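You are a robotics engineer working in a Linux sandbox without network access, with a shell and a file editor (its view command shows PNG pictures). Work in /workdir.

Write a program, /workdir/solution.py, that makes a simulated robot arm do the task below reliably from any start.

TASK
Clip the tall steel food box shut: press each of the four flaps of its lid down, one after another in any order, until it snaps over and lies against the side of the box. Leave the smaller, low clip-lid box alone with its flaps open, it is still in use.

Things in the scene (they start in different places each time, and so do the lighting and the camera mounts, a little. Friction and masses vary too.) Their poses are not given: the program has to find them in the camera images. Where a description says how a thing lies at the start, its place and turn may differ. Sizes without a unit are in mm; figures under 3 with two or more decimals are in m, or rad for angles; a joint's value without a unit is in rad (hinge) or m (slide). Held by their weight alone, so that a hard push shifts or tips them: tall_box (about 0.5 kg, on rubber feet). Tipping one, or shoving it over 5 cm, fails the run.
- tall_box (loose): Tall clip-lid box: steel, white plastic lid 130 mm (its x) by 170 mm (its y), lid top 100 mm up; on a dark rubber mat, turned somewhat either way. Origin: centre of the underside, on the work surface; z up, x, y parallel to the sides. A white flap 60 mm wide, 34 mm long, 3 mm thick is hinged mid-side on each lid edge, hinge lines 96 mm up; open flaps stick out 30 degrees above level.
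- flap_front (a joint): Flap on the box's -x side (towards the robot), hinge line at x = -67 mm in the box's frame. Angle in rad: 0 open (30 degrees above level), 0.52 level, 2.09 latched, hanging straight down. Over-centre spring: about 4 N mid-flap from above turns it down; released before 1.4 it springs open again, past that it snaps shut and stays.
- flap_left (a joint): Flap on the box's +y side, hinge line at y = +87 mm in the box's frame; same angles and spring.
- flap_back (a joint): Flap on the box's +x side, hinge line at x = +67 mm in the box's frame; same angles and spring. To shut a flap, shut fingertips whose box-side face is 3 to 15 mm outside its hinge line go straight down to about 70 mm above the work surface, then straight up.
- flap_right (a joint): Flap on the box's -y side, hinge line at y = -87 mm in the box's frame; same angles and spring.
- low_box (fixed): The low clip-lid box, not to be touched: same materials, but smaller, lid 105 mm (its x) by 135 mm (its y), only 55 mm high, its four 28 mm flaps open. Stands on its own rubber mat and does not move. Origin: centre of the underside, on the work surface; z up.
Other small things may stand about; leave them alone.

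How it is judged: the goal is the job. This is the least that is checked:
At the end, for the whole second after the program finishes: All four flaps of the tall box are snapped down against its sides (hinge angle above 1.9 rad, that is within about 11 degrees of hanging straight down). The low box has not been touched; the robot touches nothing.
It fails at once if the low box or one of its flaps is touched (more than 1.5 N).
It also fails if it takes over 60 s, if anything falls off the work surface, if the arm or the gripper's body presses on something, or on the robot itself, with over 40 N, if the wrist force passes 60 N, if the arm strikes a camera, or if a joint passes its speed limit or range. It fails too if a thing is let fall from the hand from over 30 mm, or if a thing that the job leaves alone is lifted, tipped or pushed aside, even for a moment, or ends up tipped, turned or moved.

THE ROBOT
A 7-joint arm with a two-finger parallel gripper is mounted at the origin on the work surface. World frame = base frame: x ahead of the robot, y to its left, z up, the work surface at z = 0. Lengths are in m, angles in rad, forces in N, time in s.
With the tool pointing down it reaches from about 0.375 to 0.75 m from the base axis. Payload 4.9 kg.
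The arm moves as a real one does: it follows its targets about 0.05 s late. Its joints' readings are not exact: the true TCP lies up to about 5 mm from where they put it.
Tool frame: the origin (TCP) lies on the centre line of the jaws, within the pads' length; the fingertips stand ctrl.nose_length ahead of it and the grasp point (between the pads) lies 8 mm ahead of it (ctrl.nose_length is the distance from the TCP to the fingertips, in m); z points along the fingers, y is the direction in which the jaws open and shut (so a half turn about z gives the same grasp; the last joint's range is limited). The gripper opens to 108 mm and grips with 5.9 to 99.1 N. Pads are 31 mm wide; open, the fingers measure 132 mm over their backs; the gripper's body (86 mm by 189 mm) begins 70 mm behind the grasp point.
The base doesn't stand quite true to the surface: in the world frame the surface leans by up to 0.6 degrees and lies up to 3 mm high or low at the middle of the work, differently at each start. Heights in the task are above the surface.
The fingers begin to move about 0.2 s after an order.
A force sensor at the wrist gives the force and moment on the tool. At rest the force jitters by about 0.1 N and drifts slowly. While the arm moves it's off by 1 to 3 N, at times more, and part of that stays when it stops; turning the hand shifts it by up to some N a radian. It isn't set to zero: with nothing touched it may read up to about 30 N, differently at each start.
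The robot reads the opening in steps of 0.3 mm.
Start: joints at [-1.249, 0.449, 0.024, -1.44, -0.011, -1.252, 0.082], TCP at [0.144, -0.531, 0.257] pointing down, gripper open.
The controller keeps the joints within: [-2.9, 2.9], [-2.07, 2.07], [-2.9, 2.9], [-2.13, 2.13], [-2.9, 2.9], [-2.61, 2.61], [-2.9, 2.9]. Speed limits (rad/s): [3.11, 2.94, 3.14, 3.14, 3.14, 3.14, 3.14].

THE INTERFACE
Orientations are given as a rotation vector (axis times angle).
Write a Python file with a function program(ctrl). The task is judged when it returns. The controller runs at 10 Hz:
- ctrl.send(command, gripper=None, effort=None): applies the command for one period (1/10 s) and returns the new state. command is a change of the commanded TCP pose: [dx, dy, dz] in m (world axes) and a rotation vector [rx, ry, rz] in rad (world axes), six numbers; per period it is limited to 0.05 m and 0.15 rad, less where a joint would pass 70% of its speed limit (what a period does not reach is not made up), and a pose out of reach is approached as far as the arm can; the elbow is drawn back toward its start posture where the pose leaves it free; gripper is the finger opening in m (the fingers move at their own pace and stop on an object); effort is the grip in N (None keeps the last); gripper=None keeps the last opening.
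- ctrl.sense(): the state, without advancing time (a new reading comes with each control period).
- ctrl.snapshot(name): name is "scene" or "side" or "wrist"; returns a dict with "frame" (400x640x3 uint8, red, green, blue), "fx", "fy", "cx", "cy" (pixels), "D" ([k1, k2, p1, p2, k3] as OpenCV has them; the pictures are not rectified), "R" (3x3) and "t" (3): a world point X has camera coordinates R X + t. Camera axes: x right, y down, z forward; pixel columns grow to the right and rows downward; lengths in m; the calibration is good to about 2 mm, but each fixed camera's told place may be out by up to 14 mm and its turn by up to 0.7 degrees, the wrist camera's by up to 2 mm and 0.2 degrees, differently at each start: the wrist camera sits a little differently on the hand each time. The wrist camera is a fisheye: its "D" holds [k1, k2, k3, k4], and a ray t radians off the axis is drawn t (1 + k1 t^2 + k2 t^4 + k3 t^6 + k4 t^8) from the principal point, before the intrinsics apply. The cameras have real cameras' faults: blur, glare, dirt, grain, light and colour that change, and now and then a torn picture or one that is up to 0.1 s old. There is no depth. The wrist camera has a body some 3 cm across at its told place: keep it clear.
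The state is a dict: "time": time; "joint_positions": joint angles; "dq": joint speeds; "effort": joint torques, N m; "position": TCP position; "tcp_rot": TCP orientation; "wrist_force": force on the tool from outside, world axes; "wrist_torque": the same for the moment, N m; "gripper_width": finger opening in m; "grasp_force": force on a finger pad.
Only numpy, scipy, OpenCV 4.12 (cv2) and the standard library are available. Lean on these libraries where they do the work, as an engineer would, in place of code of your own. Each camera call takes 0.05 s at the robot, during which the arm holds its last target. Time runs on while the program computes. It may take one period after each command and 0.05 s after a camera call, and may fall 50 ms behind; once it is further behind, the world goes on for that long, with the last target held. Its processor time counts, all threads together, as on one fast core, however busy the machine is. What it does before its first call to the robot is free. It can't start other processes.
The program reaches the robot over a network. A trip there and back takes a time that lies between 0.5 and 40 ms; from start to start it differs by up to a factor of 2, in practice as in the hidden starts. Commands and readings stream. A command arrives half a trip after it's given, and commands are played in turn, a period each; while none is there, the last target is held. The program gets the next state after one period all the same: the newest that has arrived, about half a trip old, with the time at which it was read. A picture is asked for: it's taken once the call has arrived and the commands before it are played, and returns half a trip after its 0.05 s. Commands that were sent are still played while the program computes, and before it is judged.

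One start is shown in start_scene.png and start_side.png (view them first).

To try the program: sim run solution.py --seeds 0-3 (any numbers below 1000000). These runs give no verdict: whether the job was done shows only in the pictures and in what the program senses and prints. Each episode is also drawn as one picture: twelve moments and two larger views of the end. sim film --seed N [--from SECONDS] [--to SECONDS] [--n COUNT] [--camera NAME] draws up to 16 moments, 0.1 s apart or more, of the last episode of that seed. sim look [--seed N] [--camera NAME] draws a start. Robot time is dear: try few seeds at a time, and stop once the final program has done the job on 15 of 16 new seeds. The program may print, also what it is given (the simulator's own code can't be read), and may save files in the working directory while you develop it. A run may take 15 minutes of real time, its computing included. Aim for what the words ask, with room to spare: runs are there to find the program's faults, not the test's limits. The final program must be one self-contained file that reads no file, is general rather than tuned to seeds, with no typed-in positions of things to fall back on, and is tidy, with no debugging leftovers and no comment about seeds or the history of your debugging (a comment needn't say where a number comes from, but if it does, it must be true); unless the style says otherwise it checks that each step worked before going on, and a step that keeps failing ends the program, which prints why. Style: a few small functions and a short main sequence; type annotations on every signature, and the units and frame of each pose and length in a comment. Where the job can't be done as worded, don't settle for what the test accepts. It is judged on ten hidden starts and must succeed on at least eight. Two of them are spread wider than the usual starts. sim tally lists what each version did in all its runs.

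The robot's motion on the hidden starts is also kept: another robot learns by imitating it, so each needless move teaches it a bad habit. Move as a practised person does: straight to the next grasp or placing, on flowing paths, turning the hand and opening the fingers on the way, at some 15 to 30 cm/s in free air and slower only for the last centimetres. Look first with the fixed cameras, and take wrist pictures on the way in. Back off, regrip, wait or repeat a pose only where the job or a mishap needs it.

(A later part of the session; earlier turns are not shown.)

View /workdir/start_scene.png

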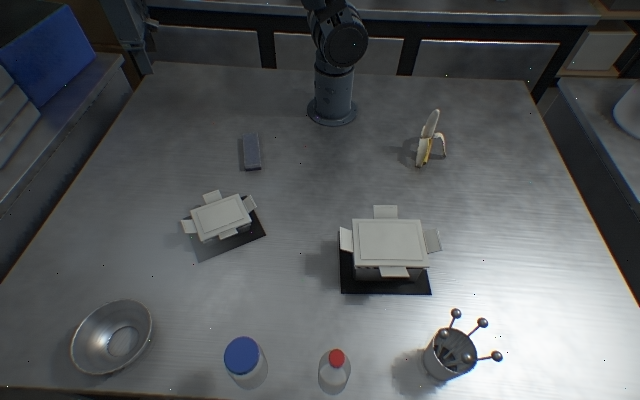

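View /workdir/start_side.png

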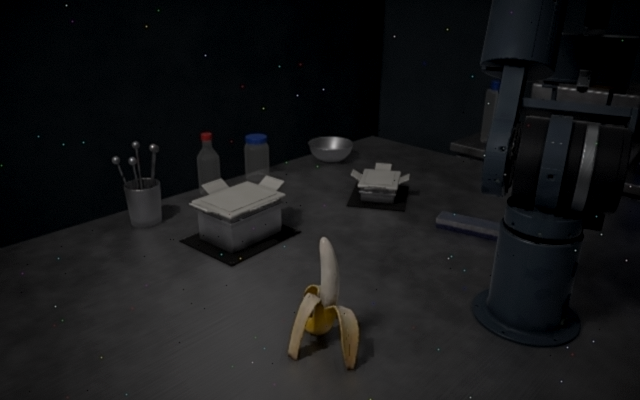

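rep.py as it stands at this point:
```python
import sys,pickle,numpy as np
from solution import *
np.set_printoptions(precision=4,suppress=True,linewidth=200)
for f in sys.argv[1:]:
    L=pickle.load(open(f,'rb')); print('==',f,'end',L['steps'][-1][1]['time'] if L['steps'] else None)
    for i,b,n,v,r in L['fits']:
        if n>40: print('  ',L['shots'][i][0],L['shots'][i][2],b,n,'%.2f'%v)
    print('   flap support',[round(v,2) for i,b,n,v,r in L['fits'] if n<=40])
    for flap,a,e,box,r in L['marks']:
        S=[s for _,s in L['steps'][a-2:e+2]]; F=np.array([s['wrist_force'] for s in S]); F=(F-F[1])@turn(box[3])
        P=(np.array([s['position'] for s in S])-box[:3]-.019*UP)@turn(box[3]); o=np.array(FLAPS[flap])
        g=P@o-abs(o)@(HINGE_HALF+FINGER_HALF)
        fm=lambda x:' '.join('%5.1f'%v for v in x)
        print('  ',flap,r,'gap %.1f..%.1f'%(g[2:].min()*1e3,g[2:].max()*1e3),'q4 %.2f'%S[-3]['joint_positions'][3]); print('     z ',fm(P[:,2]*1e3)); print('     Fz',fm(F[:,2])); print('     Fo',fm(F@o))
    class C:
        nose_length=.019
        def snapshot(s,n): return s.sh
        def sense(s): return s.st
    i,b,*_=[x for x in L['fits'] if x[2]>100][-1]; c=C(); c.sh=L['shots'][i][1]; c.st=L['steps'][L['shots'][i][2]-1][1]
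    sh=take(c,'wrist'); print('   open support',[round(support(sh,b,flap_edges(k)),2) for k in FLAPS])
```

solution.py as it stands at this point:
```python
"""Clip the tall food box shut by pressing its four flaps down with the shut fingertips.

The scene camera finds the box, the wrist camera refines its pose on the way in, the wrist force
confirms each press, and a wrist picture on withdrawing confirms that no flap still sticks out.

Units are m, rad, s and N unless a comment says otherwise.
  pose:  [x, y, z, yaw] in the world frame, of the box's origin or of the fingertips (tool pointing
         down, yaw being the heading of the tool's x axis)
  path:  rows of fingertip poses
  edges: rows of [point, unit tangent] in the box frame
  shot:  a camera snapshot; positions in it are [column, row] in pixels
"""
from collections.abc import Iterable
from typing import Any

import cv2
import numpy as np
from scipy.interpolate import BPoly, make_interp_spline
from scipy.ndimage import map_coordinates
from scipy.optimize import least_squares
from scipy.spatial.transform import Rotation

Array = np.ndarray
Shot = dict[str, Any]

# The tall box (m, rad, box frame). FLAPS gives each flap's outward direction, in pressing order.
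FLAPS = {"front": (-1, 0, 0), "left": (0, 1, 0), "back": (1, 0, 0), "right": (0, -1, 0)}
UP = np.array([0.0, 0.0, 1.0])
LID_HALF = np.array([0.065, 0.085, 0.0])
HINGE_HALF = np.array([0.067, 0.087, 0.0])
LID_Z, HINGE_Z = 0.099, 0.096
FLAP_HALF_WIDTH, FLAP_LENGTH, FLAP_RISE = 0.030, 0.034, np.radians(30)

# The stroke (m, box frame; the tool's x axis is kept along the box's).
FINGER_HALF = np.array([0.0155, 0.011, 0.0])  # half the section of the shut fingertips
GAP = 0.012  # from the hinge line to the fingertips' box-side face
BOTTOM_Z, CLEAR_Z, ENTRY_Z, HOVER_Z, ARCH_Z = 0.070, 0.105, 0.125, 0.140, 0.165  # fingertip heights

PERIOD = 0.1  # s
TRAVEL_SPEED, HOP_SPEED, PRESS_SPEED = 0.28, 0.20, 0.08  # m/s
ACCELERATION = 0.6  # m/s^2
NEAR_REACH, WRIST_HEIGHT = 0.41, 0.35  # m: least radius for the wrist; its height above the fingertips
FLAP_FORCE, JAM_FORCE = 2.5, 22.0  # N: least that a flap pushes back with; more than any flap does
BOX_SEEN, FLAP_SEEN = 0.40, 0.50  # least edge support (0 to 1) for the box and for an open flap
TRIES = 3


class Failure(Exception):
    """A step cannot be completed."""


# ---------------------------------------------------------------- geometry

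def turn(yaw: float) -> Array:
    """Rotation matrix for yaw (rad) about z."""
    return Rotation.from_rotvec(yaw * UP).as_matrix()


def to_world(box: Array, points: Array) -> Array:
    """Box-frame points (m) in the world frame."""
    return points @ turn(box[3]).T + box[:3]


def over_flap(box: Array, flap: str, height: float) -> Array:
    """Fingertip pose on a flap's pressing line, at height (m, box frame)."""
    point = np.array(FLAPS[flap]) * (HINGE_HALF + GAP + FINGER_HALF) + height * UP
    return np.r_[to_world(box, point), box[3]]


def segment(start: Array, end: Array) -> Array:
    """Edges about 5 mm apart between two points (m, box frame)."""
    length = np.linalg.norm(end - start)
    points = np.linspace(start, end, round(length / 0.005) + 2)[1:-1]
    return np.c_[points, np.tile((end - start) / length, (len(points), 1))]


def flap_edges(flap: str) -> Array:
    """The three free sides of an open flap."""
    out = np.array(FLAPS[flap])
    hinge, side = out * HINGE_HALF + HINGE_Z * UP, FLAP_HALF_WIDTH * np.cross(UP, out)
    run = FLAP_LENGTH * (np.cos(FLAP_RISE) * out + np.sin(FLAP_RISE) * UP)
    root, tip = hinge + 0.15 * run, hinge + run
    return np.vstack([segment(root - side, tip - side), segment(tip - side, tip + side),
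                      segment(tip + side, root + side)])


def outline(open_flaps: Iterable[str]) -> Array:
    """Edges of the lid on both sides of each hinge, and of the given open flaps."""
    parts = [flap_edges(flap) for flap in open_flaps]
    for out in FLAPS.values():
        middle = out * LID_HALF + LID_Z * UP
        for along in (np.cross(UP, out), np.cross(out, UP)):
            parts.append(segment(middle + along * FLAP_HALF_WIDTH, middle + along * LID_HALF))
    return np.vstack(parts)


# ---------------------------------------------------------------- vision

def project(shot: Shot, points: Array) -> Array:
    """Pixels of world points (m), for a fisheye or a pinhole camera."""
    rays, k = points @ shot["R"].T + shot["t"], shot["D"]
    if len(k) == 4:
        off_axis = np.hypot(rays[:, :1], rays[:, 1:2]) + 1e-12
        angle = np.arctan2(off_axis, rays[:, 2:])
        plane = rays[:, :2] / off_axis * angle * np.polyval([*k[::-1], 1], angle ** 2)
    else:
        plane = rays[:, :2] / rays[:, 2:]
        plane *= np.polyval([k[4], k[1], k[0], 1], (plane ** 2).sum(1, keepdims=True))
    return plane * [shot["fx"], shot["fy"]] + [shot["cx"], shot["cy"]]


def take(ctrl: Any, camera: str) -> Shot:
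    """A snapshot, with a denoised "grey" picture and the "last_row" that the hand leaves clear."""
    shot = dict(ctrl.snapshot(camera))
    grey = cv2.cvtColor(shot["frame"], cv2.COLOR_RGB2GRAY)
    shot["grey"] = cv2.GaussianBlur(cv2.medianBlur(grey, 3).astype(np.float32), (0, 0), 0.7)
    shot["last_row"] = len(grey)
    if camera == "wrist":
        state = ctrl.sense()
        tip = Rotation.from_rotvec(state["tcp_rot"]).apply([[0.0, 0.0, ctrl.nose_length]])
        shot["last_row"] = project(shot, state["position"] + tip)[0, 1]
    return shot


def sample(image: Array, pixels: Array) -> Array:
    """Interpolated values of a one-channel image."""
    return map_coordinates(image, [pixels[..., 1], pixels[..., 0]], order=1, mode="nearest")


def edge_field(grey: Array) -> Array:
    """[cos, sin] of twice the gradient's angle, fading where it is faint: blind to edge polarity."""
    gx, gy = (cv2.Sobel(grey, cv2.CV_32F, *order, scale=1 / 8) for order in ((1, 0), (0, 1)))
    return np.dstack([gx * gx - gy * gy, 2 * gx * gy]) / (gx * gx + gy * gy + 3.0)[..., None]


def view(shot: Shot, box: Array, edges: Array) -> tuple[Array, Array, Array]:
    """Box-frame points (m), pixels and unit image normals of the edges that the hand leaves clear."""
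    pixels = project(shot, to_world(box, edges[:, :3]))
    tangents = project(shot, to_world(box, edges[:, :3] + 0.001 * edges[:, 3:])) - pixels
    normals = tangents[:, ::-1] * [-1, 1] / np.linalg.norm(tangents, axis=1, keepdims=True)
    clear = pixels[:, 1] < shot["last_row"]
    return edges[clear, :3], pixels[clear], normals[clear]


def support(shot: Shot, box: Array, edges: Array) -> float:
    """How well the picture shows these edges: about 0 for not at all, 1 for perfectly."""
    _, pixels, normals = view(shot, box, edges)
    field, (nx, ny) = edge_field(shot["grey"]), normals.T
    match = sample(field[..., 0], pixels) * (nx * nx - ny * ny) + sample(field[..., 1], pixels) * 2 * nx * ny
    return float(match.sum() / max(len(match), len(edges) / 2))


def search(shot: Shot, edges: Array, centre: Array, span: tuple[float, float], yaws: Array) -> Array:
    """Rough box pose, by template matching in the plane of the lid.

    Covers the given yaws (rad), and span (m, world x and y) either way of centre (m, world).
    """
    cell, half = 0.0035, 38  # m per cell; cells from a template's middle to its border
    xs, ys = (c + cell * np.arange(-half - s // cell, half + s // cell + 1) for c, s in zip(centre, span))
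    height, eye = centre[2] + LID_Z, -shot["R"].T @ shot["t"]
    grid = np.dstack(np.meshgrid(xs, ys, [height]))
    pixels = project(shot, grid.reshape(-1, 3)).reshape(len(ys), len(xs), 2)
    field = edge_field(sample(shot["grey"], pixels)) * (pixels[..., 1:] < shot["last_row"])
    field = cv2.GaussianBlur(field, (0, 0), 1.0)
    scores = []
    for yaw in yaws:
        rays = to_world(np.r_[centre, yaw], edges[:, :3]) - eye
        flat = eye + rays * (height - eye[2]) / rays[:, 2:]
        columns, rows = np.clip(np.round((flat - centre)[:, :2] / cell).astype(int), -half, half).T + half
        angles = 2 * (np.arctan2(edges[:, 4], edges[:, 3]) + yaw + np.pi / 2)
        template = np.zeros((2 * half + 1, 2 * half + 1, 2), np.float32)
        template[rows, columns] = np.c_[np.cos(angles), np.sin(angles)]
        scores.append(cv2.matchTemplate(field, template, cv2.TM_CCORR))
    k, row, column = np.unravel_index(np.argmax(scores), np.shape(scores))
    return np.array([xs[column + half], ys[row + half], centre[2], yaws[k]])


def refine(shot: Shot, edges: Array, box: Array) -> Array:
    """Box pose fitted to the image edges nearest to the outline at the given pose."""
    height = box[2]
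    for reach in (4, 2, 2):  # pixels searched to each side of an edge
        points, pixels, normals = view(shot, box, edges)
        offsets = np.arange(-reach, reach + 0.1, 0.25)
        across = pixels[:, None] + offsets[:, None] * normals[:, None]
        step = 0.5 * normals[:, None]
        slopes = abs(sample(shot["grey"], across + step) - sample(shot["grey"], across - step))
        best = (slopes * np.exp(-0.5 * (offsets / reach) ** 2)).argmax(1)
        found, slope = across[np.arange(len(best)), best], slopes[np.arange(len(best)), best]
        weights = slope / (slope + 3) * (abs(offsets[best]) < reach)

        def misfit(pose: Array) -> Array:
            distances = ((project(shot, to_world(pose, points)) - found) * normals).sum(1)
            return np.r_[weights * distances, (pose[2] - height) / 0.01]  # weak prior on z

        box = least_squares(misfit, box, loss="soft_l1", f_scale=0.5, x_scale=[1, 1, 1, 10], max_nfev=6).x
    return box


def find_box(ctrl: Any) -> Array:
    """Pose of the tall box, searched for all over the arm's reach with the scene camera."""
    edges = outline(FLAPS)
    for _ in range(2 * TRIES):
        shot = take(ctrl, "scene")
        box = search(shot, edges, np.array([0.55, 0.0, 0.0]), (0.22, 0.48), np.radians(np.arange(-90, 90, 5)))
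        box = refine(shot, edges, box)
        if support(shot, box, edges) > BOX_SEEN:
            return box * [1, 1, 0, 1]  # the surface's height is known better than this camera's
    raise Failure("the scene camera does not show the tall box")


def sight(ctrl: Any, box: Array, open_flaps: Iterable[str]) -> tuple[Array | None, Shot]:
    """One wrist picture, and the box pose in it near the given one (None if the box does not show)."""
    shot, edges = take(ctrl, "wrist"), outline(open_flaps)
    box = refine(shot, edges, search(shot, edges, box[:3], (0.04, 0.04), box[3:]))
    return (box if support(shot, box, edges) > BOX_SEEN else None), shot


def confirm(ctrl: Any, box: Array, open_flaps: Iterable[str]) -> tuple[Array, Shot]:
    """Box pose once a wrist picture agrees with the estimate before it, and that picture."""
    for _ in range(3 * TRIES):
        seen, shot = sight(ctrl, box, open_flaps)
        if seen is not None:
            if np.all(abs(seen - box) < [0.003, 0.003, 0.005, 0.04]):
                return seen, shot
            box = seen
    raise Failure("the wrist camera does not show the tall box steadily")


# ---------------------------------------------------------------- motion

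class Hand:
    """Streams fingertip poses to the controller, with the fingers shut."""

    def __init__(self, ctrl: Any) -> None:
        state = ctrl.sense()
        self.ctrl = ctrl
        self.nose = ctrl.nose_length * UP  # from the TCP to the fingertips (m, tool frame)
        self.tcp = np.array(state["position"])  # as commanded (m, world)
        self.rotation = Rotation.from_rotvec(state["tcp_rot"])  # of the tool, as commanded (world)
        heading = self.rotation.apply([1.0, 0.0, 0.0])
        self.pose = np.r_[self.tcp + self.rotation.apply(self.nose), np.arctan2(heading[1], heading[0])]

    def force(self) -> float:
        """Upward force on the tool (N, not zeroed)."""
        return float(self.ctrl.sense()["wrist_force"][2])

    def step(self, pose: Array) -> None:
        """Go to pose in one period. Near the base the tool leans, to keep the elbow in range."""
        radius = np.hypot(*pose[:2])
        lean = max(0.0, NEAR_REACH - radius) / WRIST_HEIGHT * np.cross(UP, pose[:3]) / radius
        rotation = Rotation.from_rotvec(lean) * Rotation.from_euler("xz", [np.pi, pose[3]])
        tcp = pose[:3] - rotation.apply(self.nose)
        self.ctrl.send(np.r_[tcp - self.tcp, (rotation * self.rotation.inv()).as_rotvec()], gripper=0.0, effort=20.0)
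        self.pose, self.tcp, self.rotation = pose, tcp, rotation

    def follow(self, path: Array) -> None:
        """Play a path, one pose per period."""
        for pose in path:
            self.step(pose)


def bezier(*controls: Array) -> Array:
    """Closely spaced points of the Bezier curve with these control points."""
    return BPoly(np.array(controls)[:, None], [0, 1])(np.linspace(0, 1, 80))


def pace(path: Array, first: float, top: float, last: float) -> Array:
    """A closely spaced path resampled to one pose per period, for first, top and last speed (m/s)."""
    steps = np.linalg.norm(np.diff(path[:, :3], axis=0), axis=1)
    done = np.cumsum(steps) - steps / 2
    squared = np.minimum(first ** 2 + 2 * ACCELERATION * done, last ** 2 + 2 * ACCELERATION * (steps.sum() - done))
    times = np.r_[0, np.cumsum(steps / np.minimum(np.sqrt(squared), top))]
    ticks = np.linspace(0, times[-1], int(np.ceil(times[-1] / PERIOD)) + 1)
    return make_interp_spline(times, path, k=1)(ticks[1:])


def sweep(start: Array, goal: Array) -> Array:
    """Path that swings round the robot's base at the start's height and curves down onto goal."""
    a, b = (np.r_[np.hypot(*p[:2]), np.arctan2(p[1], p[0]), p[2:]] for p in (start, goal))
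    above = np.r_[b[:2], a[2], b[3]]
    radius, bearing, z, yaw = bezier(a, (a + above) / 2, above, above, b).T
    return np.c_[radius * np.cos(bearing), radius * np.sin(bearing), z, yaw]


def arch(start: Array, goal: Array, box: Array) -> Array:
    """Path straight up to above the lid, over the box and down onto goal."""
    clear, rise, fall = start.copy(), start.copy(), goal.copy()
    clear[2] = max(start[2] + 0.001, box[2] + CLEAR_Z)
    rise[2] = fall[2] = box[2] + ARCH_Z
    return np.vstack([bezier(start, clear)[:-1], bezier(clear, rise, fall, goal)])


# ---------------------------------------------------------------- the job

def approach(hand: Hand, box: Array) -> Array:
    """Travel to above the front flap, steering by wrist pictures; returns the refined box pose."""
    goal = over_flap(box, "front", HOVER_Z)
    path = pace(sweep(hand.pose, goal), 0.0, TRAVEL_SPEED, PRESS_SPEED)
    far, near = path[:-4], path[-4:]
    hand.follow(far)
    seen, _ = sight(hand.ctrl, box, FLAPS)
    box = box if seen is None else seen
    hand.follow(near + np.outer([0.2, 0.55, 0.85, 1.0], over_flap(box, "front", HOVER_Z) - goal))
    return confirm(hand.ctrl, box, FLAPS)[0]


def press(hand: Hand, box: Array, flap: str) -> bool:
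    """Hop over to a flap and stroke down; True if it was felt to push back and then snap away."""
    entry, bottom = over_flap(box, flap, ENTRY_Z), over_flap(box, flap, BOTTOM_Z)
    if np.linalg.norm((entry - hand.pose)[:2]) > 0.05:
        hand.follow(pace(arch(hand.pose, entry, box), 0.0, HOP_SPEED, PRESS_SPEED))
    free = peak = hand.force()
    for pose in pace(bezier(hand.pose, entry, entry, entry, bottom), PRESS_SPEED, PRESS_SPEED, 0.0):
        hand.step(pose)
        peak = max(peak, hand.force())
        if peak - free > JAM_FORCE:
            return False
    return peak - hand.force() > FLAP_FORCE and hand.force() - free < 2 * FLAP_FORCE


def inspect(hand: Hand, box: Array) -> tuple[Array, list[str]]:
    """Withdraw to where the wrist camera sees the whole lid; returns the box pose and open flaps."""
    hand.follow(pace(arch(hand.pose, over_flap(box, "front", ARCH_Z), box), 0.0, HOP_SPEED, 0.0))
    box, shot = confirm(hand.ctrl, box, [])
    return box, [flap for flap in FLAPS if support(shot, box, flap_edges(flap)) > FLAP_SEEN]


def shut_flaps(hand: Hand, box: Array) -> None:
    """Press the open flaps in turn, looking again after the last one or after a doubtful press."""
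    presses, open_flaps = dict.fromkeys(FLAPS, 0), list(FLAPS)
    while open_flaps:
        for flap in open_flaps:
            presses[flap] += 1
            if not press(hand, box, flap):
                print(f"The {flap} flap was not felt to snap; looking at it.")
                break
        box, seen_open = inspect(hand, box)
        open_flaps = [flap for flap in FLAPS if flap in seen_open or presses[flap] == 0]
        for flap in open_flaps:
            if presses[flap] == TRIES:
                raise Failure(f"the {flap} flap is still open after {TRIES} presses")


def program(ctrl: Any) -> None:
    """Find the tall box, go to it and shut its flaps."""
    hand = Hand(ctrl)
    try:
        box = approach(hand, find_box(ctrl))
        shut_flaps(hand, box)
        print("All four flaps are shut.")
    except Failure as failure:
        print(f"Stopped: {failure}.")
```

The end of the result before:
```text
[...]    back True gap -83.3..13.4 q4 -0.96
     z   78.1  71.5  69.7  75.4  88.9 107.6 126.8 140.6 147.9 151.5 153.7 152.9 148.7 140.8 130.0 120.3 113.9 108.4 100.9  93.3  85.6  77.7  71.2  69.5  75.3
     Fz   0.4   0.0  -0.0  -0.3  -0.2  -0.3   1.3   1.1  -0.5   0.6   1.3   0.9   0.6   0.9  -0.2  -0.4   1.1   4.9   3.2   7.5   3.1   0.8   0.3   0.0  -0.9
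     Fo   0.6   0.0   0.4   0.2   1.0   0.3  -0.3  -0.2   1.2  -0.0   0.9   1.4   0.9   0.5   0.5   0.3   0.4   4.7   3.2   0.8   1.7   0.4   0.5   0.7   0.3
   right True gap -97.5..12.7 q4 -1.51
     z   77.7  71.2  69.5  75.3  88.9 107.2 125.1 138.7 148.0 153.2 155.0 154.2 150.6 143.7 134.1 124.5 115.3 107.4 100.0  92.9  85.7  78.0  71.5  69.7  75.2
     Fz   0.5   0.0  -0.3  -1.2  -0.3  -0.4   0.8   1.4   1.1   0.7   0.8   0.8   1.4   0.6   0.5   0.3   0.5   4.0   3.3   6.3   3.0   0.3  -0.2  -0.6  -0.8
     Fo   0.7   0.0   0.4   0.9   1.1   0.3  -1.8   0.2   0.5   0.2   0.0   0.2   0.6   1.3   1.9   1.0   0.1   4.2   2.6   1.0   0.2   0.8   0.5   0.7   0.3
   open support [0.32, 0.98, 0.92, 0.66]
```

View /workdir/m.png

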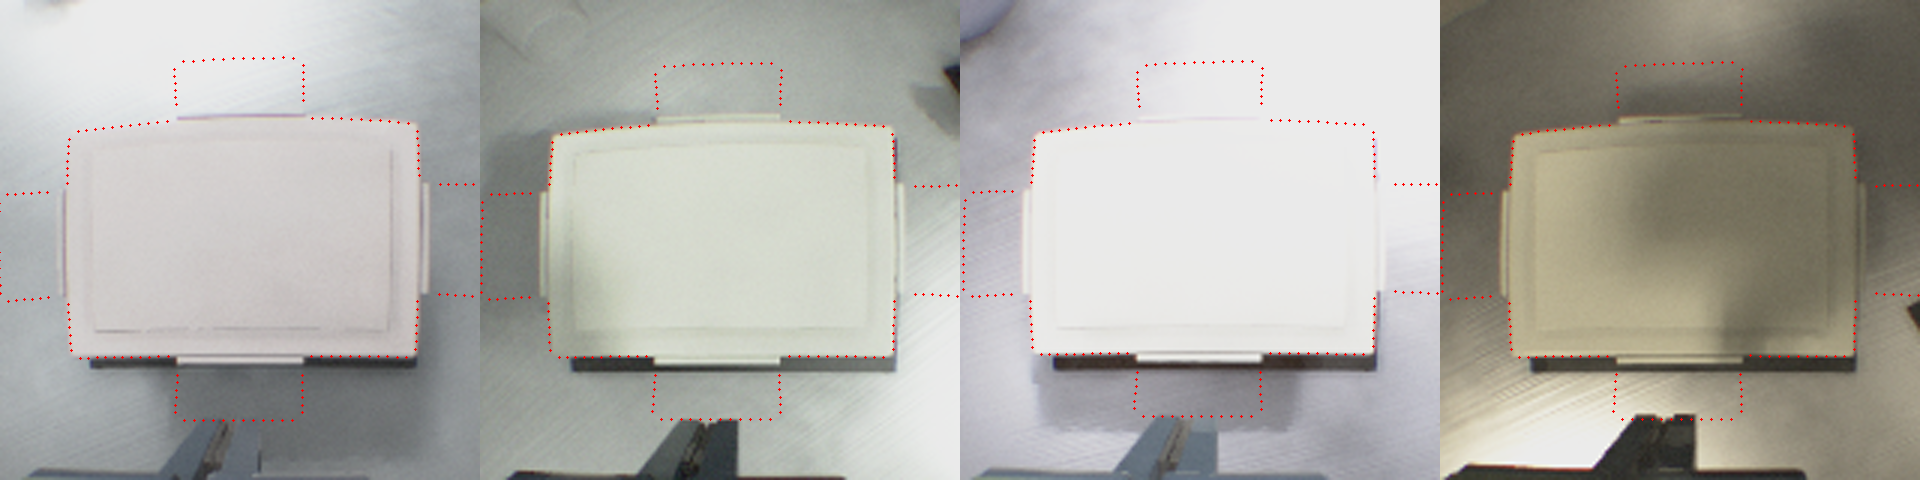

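```bash
cd /workdir; python3 - <<'E'
s=open('solution.py').read()
def rep(a,b):
    global s
    assert s.count(a)==1,a
    s=s.replace(a,b)
rep("2.5, 22.0","2.5, 25.0")
rep("BOX_SEEN, FLAP_SEEN = 0.40, 0.50  # least edge support (0 to 1) for the box and for an open flap",
"""SCENE_SEEN, WRIST_SEEN = 0.50, 0.33  # least edge support (0 to 1) for the box, by camera
FLAP_SEEN, FLAP_SUSPECTED = 0.50, 0.20  # edge support that marks a flap open, if felt to snap and if not""")
rep("edges) > BOX_SEEN:","edges) > SCENE_SEEN:")
rep("edges) > BOX_SEEN else","edges) > WRIST_SEEN else")
a=s.index("def inspect("); b=s.index("def program(")
s=s[:a]+'''def inspect(hand: Hand, box: Array, felt: dict[str, bool]) -> tuple[Array, list[str]]:
    """Withdraw to where the wrist camera sees the whole lid; returns the box pose and open flaps.

    felt says, for each flap pressed so far, whether it was felt to snap.
    """
    hand.follow(pace(arch(hand.pose, over_flap(box, "front", ARCH_Z), box), 0.0, HOP_SPEED, 0.0))
    box, shot = confirm(hand.ctrl, box, [])
    shut = [flap for flap, snapped in felt.items()
            if support(shot, box, flap_edges(flap)) < (FLAP_SEEN if snapped else FLAP_SUSPECTED)]
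    return box, [flap for flap in FLAPS if flap not in shut]


def shut_flaps(hand: Hand, box: Array) -> None:
    """Press the open flaps in turn, looking again after the last one or after a doubtful press."""
    presses, felt, open_flaps = dict.fromkeys(FLAPS, 0), {}, list(FLAPS)
    while open_flaps:
        for flap in open_flaps:
            presses[flap] += 1
            felt[flap] = press(hand, box, flap)
            if not felt[flap]:
                print(f"The {flap} flap was not felt to snap; looking at it.")
                break
        box, open_flaps = inspect(hand, box, felt)
        for flap in open_flaps:
            if presses[flap] == TRIES:
                raise Failure(f"the {flap} flap still looks open after {TRIES} presses")


'''+s[b:]
open('solution.py','w').write(s)
E
cat solution.py wrap.py > dev.py; cat dev.py > fault.py; cat >> fault.py <<'E'
_p2=press; _n=[0]
def press(hand,box,flap):
    global BOTTOM_Z
    _n[0]+=1; BOTTOM_Z=.097 if _n[0] in (1,3) else .070
    return _p2(hand,box,flap)
E
sim run fault.py --seeds 32 | tee out.txt; f=$(grep -o '/workdir/data/r.*pkl' out.txt); python3 rep.py $f | grep -v '^     '; python3 - <<E
import pickle,numpy as np
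L=pickle.load(open('/workdir/data/r1799216510275286576.pkl','rb'))
P=np.array([s['position'] for _,s in L['steps']]);T=np.array([s['time'] for _,s in L['steps']])
print(T[0],np.round(np.linalg.norm(np.diff(P,axis=0),axis=1)/np.diff(T)*100).astype(int)); print(np.round(np.diff(T),2)[26:40])
E
```

```text
seed 32: ran (15.3 s)
  peaks (forces smoothed over 0.04 s; joint_speed as a share of its limit): {'wrist_N': 7.1, 'joint_speed': 0.22}
  printed:
    All four flaps are shut.
    /workdir/data/r1799216594448886399.pkl
seed 32 drawn, picture: /workdir/pics/film_17_32.png
1 run
== /workdir/data/r1799216594448886399.pkl end 13.9417
   scene 0 [ 0.5077 -0.1725  0.0129 -0.185 ] 168 0.92
   wrist 19 [ 0.5111 -0.1733 -0.0008 -0.1887] 168 0.81
   wrist 23 [ 0.5106 -0.1746 -0.0011 -0.1939] 168 0.88
   wrist 100 [ 0.5113 -0.174  -0.0018 -0.1949] 72 0.88
   wrist 137 [ 0.5112 -0.1739 -0.002  -0.1952] 72 0.90
   flap support [0.45, -0.19, 0.96, 0.02, 0.38, -0.16, -0.01, 0.04]
   front True gap 10.9..13.2 q4 -1.98
   left True gap -98.2..12.7 q4 -1.72
   back True gap -83.9..14.3 q4 -1.36
   right True gap -98.1..13.4 q4 -1.61
   back True gap -176.6..14.1 q4 -1.37
   open support [0.57, 0.96, 0.97, 0.99]
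0.25 [13 16 23 28 29 28 28 28 28 28 28 28 28 28 28 28 28 28 28 28 28 28 28 28
 28 28 28 28 28 28 17 28 25 17  6  6  8  8  7  7  7  7  8  6  1  7 14 19
 21 21 20 19 20 20 20 19 14  9  5  6  9  8  8  8  6  1  6 14 19 19 20 22
 21 20 20 20 18 14 10  7  6  7  7  8  8  6  1  7 14 19 19 20 21 20 20 20
 20 18 13  9  9  8  7  7  7  8  6  1  6 13 17 19 19 20 20 19 19 19 17 11
  5]
[0.1  0.1  0.1  0.1  0.16 0.1  0.1  0.1  0.15 0.1  0.1  0.1  0.1  0.1 ]
```

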